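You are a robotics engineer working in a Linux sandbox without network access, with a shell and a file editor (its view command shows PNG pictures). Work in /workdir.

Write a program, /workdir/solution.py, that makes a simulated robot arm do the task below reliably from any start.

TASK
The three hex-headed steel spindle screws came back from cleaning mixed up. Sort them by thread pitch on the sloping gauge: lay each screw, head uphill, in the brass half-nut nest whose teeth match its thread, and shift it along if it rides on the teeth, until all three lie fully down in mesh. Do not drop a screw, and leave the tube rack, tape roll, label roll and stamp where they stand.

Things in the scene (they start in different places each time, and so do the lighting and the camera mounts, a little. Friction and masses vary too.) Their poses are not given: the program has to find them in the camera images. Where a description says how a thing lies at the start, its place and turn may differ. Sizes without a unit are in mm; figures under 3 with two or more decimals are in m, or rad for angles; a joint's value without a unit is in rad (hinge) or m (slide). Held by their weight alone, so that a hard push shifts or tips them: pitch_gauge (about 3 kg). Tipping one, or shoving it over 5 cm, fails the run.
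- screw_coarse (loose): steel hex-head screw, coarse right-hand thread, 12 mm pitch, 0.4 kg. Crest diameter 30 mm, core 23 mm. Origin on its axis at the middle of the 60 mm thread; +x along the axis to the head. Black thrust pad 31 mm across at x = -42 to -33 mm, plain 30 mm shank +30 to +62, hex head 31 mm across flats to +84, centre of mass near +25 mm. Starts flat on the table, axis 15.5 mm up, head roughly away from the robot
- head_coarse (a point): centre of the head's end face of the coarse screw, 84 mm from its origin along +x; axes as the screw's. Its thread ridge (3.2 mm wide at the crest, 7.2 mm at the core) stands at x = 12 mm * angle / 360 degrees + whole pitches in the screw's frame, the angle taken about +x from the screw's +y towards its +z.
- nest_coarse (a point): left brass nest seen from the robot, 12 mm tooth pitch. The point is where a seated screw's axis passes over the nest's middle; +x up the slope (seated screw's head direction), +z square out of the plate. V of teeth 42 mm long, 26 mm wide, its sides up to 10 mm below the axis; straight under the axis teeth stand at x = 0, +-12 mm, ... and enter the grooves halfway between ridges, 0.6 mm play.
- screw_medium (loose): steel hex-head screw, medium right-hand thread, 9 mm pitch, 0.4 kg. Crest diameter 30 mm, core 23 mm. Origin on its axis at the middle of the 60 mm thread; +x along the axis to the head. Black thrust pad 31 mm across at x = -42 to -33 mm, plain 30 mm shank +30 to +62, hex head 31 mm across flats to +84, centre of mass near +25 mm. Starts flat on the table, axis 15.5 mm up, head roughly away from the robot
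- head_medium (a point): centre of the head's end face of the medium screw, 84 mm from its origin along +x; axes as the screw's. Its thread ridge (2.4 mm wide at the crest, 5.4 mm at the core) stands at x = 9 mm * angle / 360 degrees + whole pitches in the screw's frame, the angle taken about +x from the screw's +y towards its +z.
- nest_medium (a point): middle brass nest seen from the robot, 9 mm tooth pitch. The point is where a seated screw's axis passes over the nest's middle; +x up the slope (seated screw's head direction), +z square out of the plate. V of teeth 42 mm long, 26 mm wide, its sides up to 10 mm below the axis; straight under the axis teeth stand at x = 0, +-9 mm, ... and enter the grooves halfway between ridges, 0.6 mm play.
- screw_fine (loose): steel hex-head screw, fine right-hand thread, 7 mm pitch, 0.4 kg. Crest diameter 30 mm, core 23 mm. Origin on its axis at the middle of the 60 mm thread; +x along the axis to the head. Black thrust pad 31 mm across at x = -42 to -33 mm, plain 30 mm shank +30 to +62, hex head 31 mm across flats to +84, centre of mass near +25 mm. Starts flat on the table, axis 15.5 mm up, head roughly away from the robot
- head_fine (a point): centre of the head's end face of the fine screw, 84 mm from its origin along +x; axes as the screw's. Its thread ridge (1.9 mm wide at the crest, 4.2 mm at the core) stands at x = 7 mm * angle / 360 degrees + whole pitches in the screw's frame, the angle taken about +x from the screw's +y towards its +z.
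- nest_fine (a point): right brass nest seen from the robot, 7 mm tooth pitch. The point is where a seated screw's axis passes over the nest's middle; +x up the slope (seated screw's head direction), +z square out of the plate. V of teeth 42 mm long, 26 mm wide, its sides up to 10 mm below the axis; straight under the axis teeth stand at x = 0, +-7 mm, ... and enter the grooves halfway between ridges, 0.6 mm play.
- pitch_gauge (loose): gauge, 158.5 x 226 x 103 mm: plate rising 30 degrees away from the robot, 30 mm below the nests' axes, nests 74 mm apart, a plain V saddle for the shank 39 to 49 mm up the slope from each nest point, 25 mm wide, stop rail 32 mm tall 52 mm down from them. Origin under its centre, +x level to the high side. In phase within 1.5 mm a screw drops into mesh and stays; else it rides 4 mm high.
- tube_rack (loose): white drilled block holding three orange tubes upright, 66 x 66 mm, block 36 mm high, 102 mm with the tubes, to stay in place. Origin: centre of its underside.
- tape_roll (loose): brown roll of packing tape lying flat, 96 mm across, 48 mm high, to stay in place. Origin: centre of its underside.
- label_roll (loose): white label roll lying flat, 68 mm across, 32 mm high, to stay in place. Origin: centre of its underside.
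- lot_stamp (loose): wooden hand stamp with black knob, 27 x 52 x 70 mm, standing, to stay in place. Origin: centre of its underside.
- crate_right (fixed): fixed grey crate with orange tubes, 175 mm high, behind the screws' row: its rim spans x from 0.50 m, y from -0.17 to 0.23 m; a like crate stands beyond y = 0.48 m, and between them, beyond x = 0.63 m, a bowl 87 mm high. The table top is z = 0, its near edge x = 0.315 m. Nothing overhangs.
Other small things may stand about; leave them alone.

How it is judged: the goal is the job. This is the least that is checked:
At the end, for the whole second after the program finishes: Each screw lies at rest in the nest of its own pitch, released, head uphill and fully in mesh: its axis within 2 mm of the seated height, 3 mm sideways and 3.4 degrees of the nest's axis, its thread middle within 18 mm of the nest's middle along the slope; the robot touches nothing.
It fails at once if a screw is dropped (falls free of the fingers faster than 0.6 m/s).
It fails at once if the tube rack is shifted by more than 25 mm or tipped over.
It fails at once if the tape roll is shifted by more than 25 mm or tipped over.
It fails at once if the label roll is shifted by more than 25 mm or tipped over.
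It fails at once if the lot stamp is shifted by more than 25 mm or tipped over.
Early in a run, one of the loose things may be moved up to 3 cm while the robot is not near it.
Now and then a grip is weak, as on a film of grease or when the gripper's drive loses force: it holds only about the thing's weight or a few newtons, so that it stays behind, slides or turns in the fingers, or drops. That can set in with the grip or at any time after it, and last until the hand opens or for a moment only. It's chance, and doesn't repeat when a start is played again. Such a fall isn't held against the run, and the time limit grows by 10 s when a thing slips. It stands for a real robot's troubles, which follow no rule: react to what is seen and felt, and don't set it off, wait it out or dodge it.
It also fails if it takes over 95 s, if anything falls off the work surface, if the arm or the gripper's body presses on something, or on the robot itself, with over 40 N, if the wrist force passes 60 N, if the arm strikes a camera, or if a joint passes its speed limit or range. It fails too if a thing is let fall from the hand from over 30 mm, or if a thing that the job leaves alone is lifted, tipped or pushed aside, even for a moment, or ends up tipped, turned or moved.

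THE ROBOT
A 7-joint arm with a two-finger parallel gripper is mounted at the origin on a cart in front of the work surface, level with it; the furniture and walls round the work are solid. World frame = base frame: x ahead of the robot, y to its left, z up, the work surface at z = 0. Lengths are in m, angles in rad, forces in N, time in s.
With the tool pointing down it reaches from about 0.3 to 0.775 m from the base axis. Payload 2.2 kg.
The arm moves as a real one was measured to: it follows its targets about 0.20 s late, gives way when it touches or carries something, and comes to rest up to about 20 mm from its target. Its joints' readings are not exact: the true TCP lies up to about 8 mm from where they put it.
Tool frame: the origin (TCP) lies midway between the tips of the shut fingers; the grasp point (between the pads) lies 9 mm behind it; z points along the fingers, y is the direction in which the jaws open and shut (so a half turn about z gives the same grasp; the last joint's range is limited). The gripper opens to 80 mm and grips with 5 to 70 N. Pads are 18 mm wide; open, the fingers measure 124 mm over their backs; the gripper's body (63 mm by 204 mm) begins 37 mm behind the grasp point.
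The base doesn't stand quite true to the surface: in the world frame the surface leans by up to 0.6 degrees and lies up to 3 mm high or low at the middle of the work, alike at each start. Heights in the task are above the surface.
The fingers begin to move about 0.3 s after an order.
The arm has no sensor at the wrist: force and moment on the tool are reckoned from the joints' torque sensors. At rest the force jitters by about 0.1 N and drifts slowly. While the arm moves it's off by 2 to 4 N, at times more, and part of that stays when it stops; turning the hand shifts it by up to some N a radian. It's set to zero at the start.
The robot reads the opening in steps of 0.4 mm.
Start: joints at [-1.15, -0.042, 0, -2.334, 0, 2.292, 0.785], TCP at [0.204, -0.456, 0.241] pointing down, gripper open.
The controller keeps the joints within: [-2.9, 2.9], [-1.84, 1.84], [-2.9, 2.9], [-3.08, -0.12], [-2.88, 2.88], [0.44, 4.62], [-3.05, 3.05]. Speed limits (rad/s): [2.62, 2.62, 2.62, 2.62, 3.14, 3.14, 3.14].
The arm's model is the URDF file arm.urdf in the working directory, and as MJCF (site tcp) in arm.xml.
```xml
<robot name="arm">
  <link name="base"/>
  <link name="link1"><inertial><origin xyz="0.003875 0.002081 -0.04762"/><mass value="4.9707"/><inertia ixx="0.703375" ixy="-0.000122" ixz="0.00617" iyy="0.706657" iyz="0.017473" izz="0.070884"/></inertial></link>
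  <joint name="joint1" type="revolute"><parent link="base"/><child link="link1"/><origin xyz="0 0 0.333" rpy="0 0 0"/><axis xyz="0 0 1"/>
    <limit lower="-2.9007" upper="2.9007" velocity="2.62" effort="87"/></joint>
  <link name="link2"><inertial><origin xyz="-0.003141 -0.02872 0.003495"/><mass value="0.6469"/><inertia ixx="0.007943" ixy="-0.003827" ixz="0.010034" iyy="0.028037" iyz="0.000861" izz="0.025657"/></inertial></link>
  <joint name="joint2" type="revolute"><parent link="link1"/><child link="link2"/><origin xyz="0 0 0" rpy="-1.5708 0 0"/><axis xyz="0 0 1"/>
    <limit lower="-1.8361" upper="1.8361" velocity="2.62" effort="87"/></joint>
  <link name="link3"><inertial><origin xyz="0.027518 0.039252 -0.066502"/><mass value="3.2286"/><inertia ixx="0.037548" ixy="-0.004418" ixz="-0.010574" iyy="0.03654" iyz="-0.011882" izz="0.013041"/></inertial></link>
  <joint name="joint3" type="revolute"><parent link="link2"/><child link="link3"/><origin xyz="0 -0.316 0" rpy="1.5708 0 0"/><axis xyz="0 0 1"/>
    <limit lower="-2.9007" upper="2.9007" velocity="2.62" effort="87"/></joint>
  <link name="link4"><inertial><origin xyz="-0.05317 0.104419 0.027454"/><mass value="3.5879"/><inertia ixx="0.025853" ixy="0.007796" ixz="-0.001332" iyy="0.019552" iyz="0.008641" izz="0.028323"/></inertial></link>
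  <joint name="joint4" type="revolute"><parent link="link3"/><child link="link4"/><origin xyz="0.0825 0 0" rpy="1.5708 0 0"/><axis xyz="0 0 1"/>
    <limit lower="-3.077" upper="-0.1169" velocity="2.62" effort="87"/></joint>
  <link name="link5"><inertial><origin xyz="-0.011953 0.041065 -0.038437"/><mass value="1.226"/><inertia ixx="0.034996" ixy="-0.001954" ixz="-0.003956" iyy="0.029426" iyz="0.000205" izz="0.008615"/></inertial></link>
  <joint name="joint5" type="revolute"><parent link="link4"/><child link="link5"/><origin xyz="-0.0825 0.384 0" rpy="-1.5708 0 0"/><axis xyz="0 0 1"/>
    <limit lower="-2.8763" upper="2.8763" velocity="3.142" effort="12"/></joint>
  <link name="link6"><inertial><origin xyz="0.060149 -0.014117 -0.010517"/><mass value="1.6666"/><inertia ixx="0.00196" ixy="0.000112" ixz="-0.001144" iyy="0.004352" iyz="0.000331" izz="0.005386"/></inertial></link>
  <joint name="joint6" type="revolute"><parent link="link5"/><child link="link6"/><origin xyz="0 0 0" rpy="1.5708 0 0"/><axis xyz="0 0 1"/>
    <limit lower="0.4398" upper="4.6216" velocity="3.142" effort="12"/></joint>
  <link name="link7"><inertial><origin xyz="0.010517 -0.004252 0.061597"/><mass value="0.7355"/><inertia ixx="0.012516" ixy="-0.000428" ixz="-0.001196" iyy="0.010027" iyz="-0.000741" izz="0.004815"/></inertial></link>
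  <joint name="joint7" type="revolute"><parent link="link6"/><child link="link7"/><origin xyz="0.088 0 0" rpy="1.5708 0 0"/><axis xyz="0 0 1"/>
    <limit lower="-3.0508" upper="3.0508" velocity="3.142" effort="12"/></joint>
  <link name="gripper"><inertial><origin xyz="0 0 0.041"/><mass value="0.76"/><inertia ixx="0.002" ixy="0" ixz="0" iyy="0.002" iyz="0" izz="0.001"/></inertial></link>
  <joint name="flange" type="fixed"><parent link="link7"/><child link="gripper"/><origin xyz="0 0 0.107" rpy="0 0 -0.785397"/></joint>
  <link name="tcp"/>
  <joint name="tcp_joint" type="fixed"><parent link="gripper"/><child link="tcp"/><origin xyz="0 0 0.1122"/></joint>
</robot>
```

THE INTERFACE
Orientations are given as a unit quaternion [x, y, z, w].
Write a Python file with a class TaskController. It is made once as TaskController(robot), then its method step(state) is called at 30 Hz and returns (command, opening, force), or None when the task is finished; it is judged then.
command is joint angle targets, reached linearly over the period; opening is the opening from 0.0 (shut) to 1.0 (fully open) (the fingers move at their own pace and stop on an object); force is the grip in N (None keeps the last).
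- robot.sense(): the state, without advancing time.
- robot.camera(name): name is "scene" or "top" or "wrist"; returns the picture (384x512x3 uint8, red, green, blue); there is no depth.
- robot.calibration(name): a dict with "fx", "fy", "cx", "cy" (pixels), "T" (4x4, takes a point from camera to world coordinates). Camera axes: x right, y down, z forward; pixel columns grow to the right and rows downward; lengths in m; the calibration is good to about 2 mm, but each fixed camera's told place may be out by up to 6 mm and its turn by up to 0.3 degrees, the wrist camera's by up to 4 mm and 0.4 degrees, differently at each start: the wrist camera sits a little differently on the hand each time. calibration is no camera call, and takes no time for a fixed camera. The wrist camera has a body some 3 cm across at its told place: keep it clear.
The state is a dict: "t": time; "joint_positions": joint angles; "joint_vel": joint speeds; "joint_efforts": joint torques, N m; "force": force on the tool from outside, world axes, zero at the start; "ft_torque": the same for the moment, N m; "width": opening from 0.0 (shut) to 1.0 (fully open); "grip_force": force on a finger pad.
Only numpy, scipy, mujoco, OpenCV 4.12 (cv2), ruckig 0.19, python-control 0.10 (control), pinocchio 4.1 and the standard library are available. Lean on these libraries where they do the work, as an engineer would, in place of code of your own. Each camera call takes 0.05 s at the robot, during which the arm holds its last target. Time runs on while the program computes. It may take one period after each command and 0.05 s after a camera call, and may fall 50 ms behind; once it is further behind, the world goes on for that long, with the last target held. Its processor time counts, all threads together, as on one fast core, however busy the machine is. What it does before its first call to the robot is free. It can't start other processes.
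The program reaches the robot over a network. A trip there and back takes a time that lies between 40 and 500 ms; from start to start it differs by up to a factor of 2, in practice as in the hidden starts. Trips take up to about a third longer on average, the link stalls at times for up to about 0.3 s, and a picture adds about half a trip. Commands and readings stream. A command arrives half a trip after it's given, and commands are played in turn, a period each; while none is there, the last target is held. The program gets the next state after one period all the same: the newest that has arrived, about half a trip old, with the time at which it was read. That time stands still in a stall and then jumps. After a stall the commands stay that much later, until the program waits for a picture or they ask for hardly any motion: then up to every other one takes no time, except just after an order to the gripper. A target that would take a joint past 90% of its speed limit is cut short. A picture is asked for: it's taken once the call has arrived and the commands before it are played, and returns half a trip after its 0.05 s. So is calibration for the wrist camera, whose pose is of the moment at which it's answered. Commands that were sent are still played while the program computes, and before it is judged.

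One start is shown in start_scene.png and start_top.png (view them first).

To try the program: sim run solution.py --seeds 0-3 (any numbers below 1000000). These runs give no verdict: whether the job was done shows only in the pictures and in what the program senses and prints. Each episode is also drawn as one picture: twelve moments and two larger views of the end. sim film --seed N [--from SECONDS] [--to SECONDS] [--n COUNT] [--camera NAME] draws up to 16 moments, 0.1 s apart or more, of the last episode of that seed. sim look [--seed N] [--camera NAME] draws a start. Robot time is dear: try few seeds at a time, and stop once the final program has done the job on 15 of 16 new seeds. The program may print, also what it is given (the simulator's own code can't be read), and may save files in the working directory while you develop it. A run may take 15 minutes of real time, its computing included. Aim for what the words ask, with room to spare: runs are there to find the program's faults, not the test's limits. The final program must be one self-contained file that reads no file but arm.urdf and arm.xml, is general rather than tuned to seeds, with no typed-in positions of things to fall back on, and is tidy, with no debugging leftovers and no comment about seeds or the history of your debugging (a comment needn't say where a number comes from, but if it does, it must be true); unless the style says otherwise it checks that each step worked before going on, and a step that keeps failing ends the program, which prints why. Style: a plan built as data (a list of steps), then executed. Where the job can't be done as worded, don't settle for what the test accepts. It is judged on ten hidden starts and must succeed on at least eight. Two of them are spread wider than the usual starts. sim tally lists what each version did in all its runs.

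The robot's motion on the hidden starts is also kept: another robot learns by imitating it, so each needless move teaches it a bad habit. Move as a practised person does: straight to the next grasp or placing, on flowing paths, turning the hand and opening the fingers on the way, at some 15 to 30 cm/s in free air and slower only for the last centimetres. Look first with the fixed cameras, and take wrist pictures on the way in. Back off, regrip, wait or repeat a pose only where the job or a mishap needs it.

```bash
cd /workdir; ls -la; cat arm.xml; sim --help; nproc
```

View /workdir/start_scene.png

View /workdir/start_top.png

```text
total 528
drwxr-xr-x  3 agent agent   4096 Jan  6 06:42 .
drwxr-xr-x 23 root  root    4096 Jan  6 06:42 ..
-rw-r--r--  1 agent agent   3568 Jan  1  1970 arm.urdf
-rw-r--r--  1 agent agent   2539 Jan  1  1970 arm.xml
drwxr-xr-x  2 agent agent   4096 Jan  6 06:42 pics
-rw-r--r--  1 agent agent 280851 Jan  1  1970 start_scene.png
-rw-r--r--  1 agent agent 234175 Jan  1  1970 start_top.png
<mujoco model="arm">
  <compiler angle="radian" eulerseq="XYZ"/>
  <worldbody>
    <body name="link1" pos="0 0 0.333" euler="0 0 0">
      <joint name="joint1" axis="0 0 1" range="-2.9007 2.9007" armature="0.159"/>
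      <inertial pos="0.003875 0.002081 -0.04762" mass="4.9707" fullinertia="0.703375 0.706657 0.070884 -0.000122 0.00617 0.017473"/>
      <body name="link2" pos="0 0 0" euler="-1.5708 0 0">
        <joint name="joint2" axis="0 0 1" range="-1.8361 1.8361" armature="0.119"/>
        <inertial pos="-0.003141 -0.02872 0.003495" mass="0.6469" fullinertia="0.007943 0.028037 0.025657 -0.003827 0.010034 0.000861"/>
        <body name="link3" pos="0 -0.316 0" euler="1.5708 0 0">
          <joint name="joint3" axis="0 0 1" range="-2.9007 2.9007" armature="0.101"/>
          <inertial pos="0.027518 0.039252 -0.066502" mass="3.2286" fullinertia="0.037548 0.03654 0.013041 -0.004418 -0.010574 -0.011882"/>
          <body name="link4" pos="0.0825 0 0" euler="1.5708 0 0">
            <joint name="joint4" axis="0 0 1" range="-3.077 -0.1169" armature="0.0946"/>
            <inertial pos="-0.05317 0.104419 0.027454" mass="3.5879" fullinertia="0.025853 0.019552 0.028323 0.007796 -0.001332 0.008641"/>
            <body name="link5" pos="-0.0825 0.384 0" euler="-1.5708 0 0">
              <joint name="joint5" axis="0 0 1" range="-2.8763 2.8763" armature="0.0529"/>
              <inertial pos="-0.011953 0.041065 -0.038437" mass="1.226" fullinertia="0.034996 0.029426 0.008615 -0.001954 -0.003956 0.000205"/>
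              <body name="link6" pos="0 0 0" euler="1.5708 0 0">
                <joint name="joint6" axis="0 0 1" range="0.4398 4.6216" armature="0.0323"/>
                <inertial pos="0.060149 -0.014117 -0.010517" mass="1.6666" fullinertia="0.00196 0.004352 0.005386 0.000112 -0.001144 0.000331"/>
                <body name="link7" pos="0.088 0 0" euler="1.5708 0 0">
                  <joint name="joint7" axis="0 0 1" range="-3.0508 3.0508" armature="0.027"/>
                  <inertial pos="0.010517 -0.004252 0.061597" mass="0.7355" fullinertia="0.012516 0.010027 0.004815 -0.000428 -0.001196 -0.000741"/>
                  <body name="gripper" pos="0 0 0.107" euler="0 0 -0.785397">
                    <inertial pos="0 0 0.041" mass="0.76" diaginertia="0.002 0.002 0.001"/>
                    <site name="tcp" pos="0 0 0.1122"/>
                  </body>
                </body>
              </body>
            </body>
          </body>
        </body>
      </body>
    </body>
  </worldbody>
</mujoco>usage: sim [-h] {run,look,film,tally} ...

positional arguments:
  {run,look,film,tally}

options:
  -h, --help            show this help message and exit
4
```

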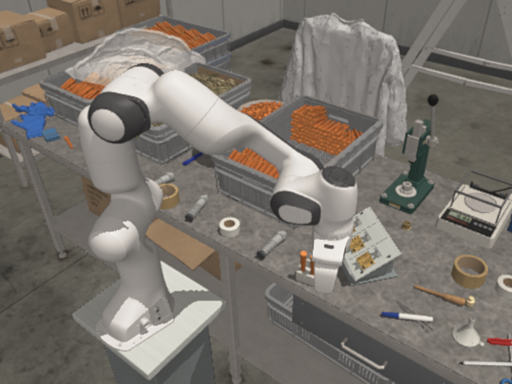

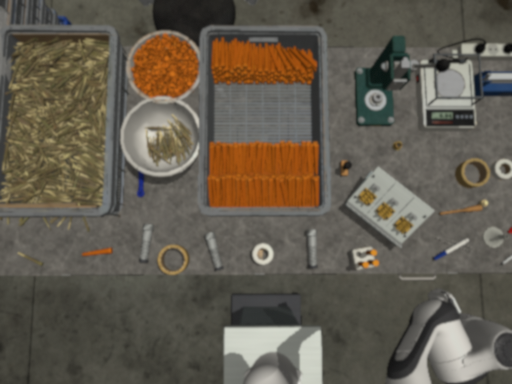

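```bash
cd /workdir; for c in run look film tally; do sim $c --help; done; ls pics; python3 -V; python3 -c "import matplotlib; print(matplotlib.__version__)"; which sim; python3 -c "import mujoco; print(mujoco.__version__)"
```

```bash
cd /workdir; sim look --seed 1; sim look --seed 1 --camera wrist;  sim look --seed 2 --camera top; ls -la pics
```

```text
usage: sim run [-h] [--seeds SEEDS] [--film] program

positional arguments:
  program

options:
  -h, --help     show this help message and exit
  --seeds SEEDS
  --film
usage: sim look [-h] [--seed SEED] [--camera CAMERA]

options:
  -h, --help       show this help message and exit
  --seed SEED
  --camera CAMERA
usage: sim film [-h] [--seed SEED] [--from START] [--to STOP] [--n N]
                [--camera CAMERA]

options:
  -h, --help       show this help message and exit
  --seed SEED
  --from START
  --to STOP
  --n N
  --camera CAMERA
usage: sim tally [-h] [program]

positional arguments:
  program

options:
  -h, --help  show this help message and exit
Python 3.13.15
3.11.2
/bin/sim
3.10.0
```

```text
picture: /workdir/pics/look_1.png
picture: /workdir/pics/look_2.png
picture: /workdir/pics/look_3.png
total 760
drwxr-xr-x 2 agent agent   4096 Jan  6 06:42 .
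drwxr-xr-x 4 agent agent   4096 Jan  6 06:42 ..
-rw-r--r-- 1 agent agent 276264 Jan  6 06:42 look_1.png
-rw-r--r-- 1 agent agent 246919 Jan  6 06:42 look_2.png
-rw-r--r-- 1 agent agent 239724 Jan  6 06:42 look_3.png
```

View /workdir/pics/look_1.png

View /workdir/pics/look_2.png

View /workdir/pics/look_3.png

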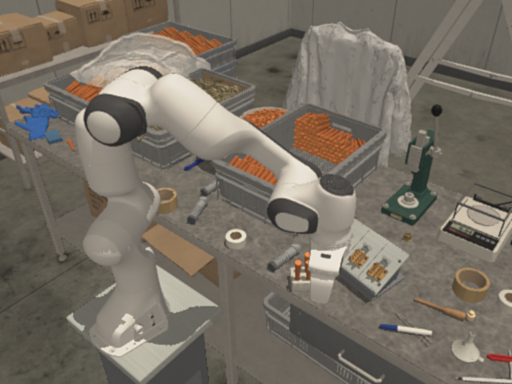

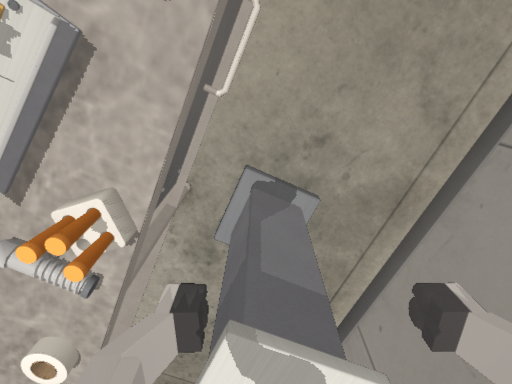

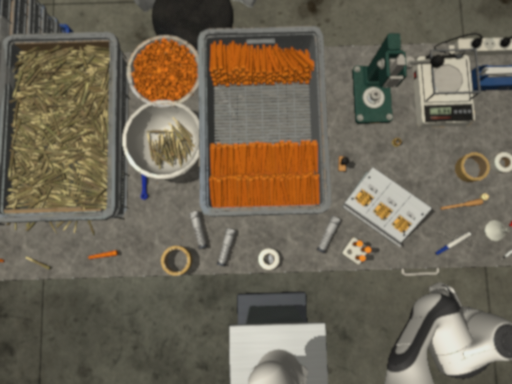

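```bash
cd /workdir; mkdir -p dev data; cat > dev/probe0.py <<'E'
import numpy as np, pickle, time, os
class TaskController:
    def __init__(s, robot):
        s.r=robot; s.n=0
        d={}
        st=robot.sense(); print(st)
        for c in ("top","scene","wrist"):
            d[c]=(robot.camera(c),robot.calibration(c)); print(c, robot.sense()['t'], d[c][1])
        d['st']=st
        k=len([f for f in os.listdir('data') if f.startswith('p0_')])
        pickle.dump(d,open(f'data/p0_{k}.pkl','wb'))
        s.q=np.array(st['joint_positions'])
    def step(s,st):
        s.n+=1; print(st['t'], end=' ')
        if s.n>6: return None
        return s.q,1.0,20
E
sim run dev/probe0.py --seeds 0; ls data pics
```

```bash
cd /workdir; for s in 3 4 5 6 7 8 9 10 11 12 13 14; do sim look --seed $s --camera top; done
```

```text
seed 0: ran (2.01 s)
  peaks (forces smoothed over 0.04 s; joint_speed as a share of its limit): {'wrist_N': 0.25, 'joint_speed': 0.01}
  printed:
    {'t': 0.0, 'joint_positions': array([-1.15010471e+00, -3.82737306e-02,  1.09029129e-04, -2.33784270e+00,
           -6.19783839e-08,  2.29208518e+00,  7.85408900e-01]), 'joint_vel': array([-0.00261383, -0.0011061 , -0.00207549, -0.00011824,  0.00136166,
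            0.00396211,  0.0003904 ]), 'joint_efforts': array([  0.04346123, -27.47845898,   0.05248393,  21.65513221,
             0.46577668,   2.54490177,   0.04513372]), 'force': array([0., 0., 0.]), 'ft_torque': array([-0.00274113, -0.00177306, -0.00412309]), 'grip_force': 0.0, 'width': 0.9977142857142857}
    top 0.1083 {'fx': 409.68147065999835, 'fy': 409.68147065999835, 'cx': 259.2927972970845, 'cy': 196.01228376418686, 'T': array([[ 0.00263825, -0.99228057,  0.1239851 ,  0.42881894],
           [-0.99998938, -0.00214925,  0.00407762,  0.05404153],
           [-0.00377967, -0.12399454, -0.9922757 ,  1.38046192],
           [ 0.        ,  0.        ,  0.        ,  1.        ]])}
    scene 0.25 {'fx': 492.77851099942325, 'fy': 492.77851099942325, 'cx': 262.4412937925733, 'cy': 188.4082291916735, 'T': array([[ 0.61916079, -0.47423502,  0.62589221, -0.52018788],
           [-0.78445643, -0.3373939 ,  0.5203782 , -0.87350765],
           [-0.03560935, -0.81318295, -0.58091778,  1.08202031],
           [ 0.        ,  0.        ,  0.        ,  1.        ]])}
    wrist 0.45 {'fx': 289.1223555252403, 'fy': 289.1223555252403, 'cx': 254.26810398674482, 'cy': 190.30247095554813, 'T': array([[-9.12588373e-01, -3.80568765e-01, -1.49498752e-01,
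             2.56213908e-01],
           [-4.08879413e-01,  8.49136750e-01,  3.34341748e-01,
            -5.16201083e-01],
           [-2.95141370e-04,  3.66243354e-01, -9.30519059e-01,
             3.30107326e-01],
           [ 0.00000000e+00,  0.00000000e+00,  0.00000000e+00,
             1.00000000e+00]])}
    0.45 0.4833 0.5167 0.55 0.5833 0.6083 0.65 
seed 0 drawn, picture: /workdir/pics/film_1_0.png
1 run
data:
p0_0.pkl

pics:
film_1_0.png
look_1.png
look_2.png
look_3.png
```

```text
picture: /workdir/pics/look_4.png
picture: /workdir/pics/look_5.png
picture: /workdir/pics/look_6.png
picture: /workdir/pics/look_7.png
picture: /workdir/pics/look_8.png
picture: /workdir/pics/look_9.png
picture: /workdir/pics/look_10.png
picture: /workdir/pics/look_11.png
picture: /workdir/pics/look_12.png
picture: /workdir/pics/look_13.png
picture: /workdir/pics/look_14.png
picture: /workdir/pics/look_15.png
```

```bash
cd /workdir; python3 -c "
import cv2,numpy as np
ims=[cv2.resize(cv2.imread(f'pics/look_{i}.png')[130:290,90:460],None,fx=1.8,fy=1.8,interpolation=cv2.INTER_CUBIC) for i in range(4,16)]
cv2.imwrite('data/m.png',np.vstack([np.hstack(ims[i:i+3]) for i in range(0,12,3)]))"
```

View /workdir/data/m.png

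View /workdir/pics/film_1_0.png

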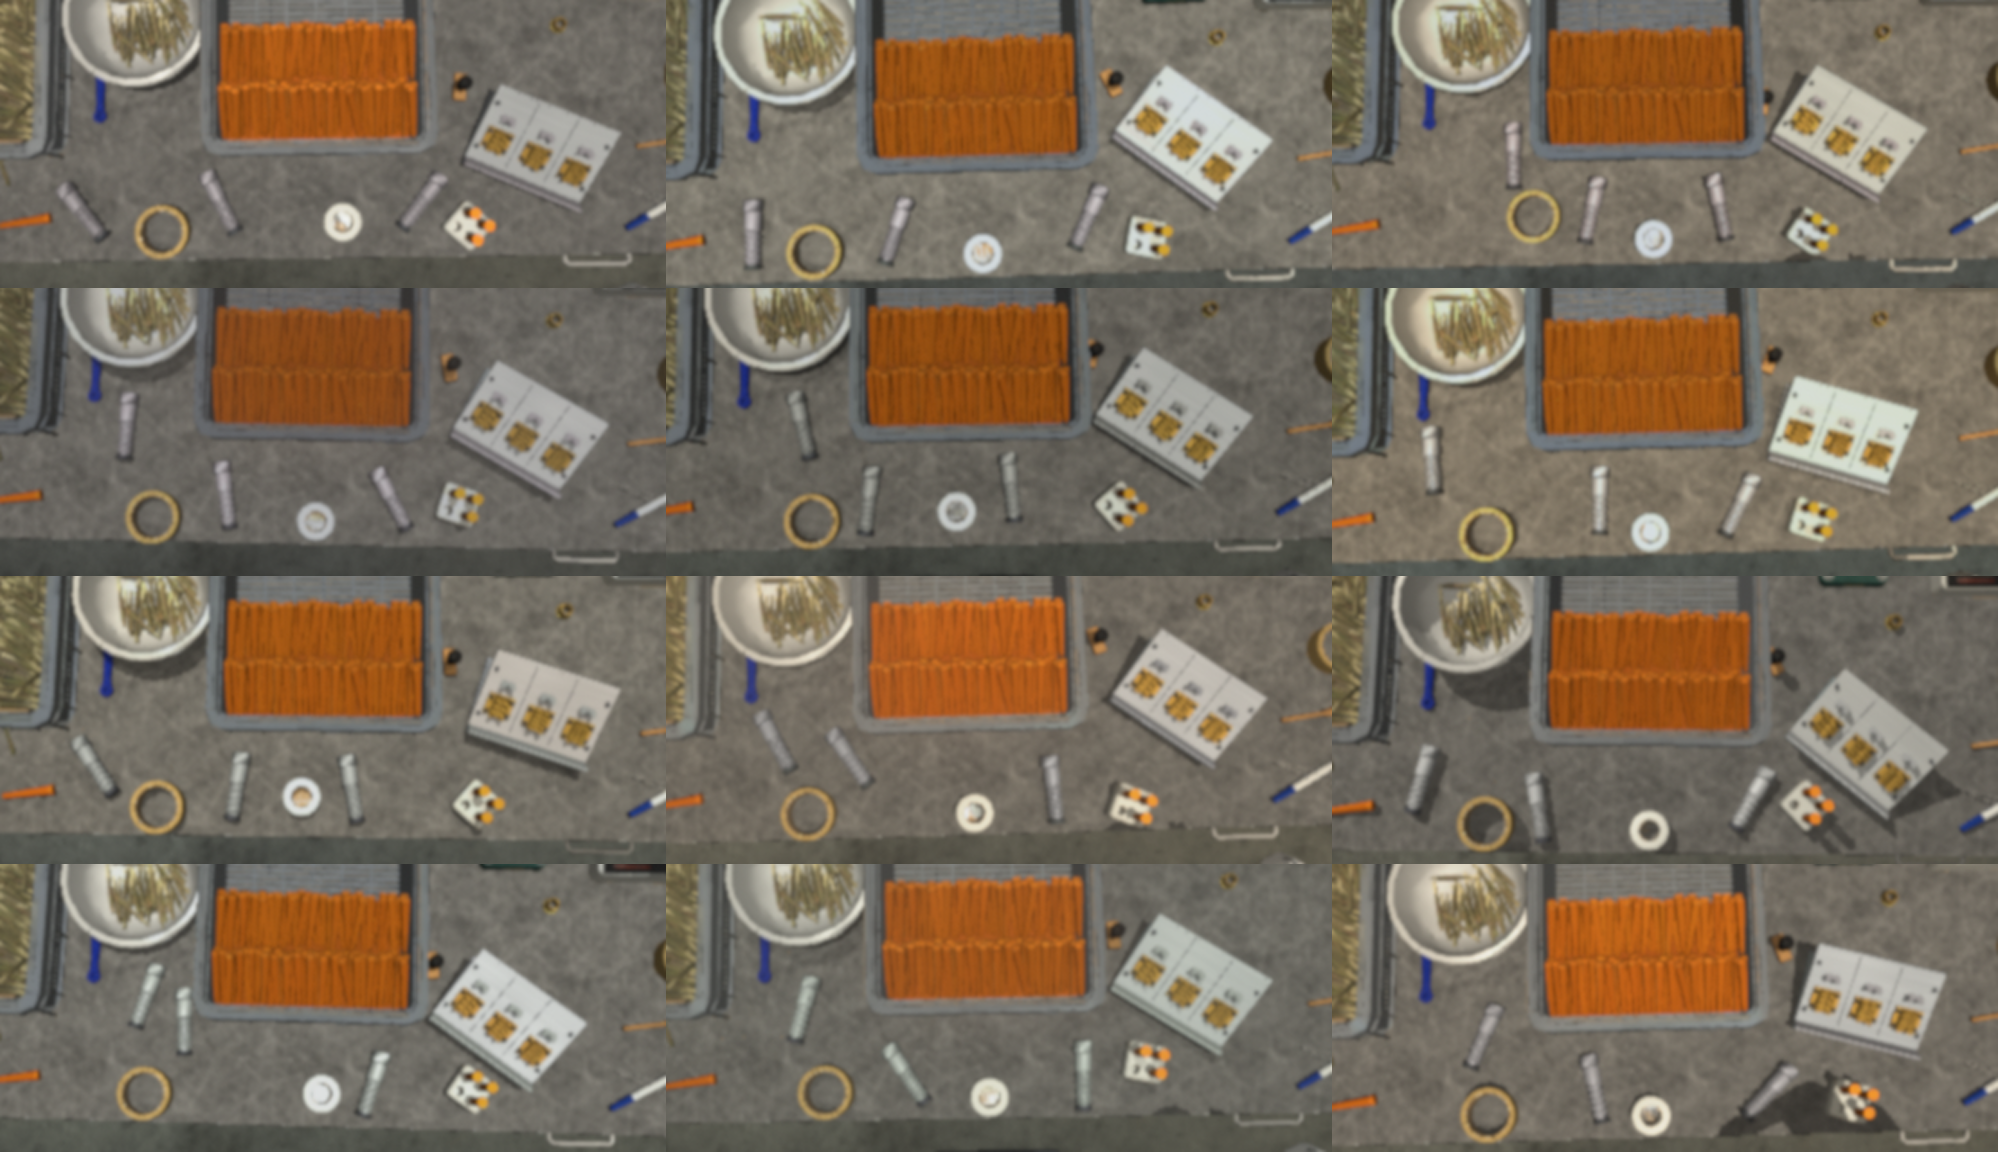

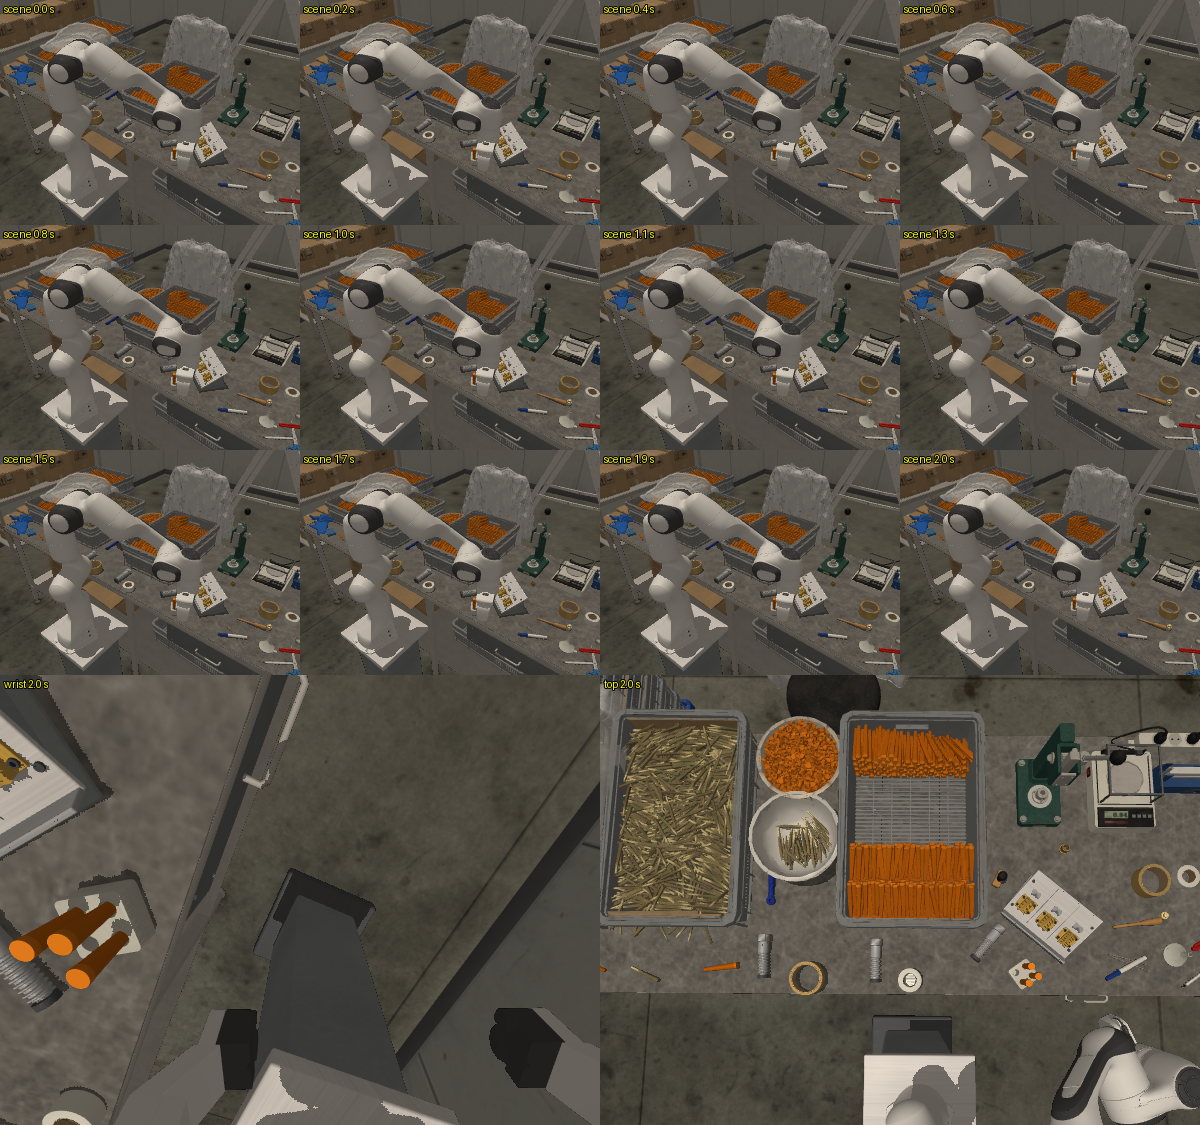

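```bash
cd /workdir; cat > dev/kin.py <<'E'
import numpy as np, mujoco, cv2
from scipy.spatial.transform import Rotation as Rot
M=mujoco.MjModel.from_xml_path('/workdir/arm.xml'); D=mujoco.MjData(M)
def fk(q):
    D.qpos[:]=q; mujoco.mj_kinematics(M,D); T=np.eye(4); T[:3,:3]=D.site_xmat[0].reshape(3,3); T[:3,3]=D.site_xpos[0]; return T
def jac(q):
    fk(q); mujoco.mj_comPos(M,D); J=np.zeros((6,7)); mujoco.mj_jacSite(M,D,J[:3],J[3:],0); return J
def ik(T,q,n=50):
    q=np.array(q,float)
    for _ in range(n):
        C=fk(q); e=np.r_[T[:3,3]-C[:3,3],Rot.from_matrix(T[:3,:3]@C[:3,:3].T).as_rotvec()]
        J=jac(q); P=J.T@np.linalg.inv(J@J.T+1e-6*np.eye(6)); z=np.zeros(7); z[2]=-q[2]*.5
        dq=P@e+(np.eye(7)-P@J)@z; q+=dq*min(1,.3/np.abs(dq).max())
        if np.abs(dq).max()<1e-6: break
    return q
def proj(c,P):
    T=c['T']; p=(P-T[:3,3])@T[:3,:3]; return np.stack([c['fx']*p[...,0]/p[...,2]+c['cx'],c['fy']*p[...,1]/p[...,2]+c['cy']],-1)
def rect(im,c,z,x0=.28,x1=.72,y0=-.6,y1=.6,r=.001):
    X,Y=np.meshgrid(np.arange(x1,x0,-r),np.arange(y1,y0,-r),indexing='ij')
    uv=proj(c,np.stack([X,Y,X*0+z],-1)).astype(np.float32); return cv2.remap(im,uv[...,0],uv[...,1],cv2.INTER_CUBIC)
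E
cd dev; python3 -c "
from kin import *; import pickle
np.set_printoptions(precision=4,suppress=True)
d=pickle.load(open('../data/p0_0.pkl','rb'))
print(np.linalg.inv(fk(d['st']['joint_positions']))@d['wrist'][1]['T'])
a=[rect(*d['top'],z) for z in (.0155,.06)]+[rect(*d['scene'],.0155)]
cv2.imwrite('../data/m.png',np.vstack(a)[...,::-1])
"
```

View /workdir/data/m.png

```text
[[ 0.0004 -0.9332 -0.3593  0.077 ]
 [ 1.      0.0005 -0.0001 -0.023 ]
 [ 0.0003 -0.3593  0.9332 -0.0928]
 [ 0.      0.      0.      1.    ]]
```

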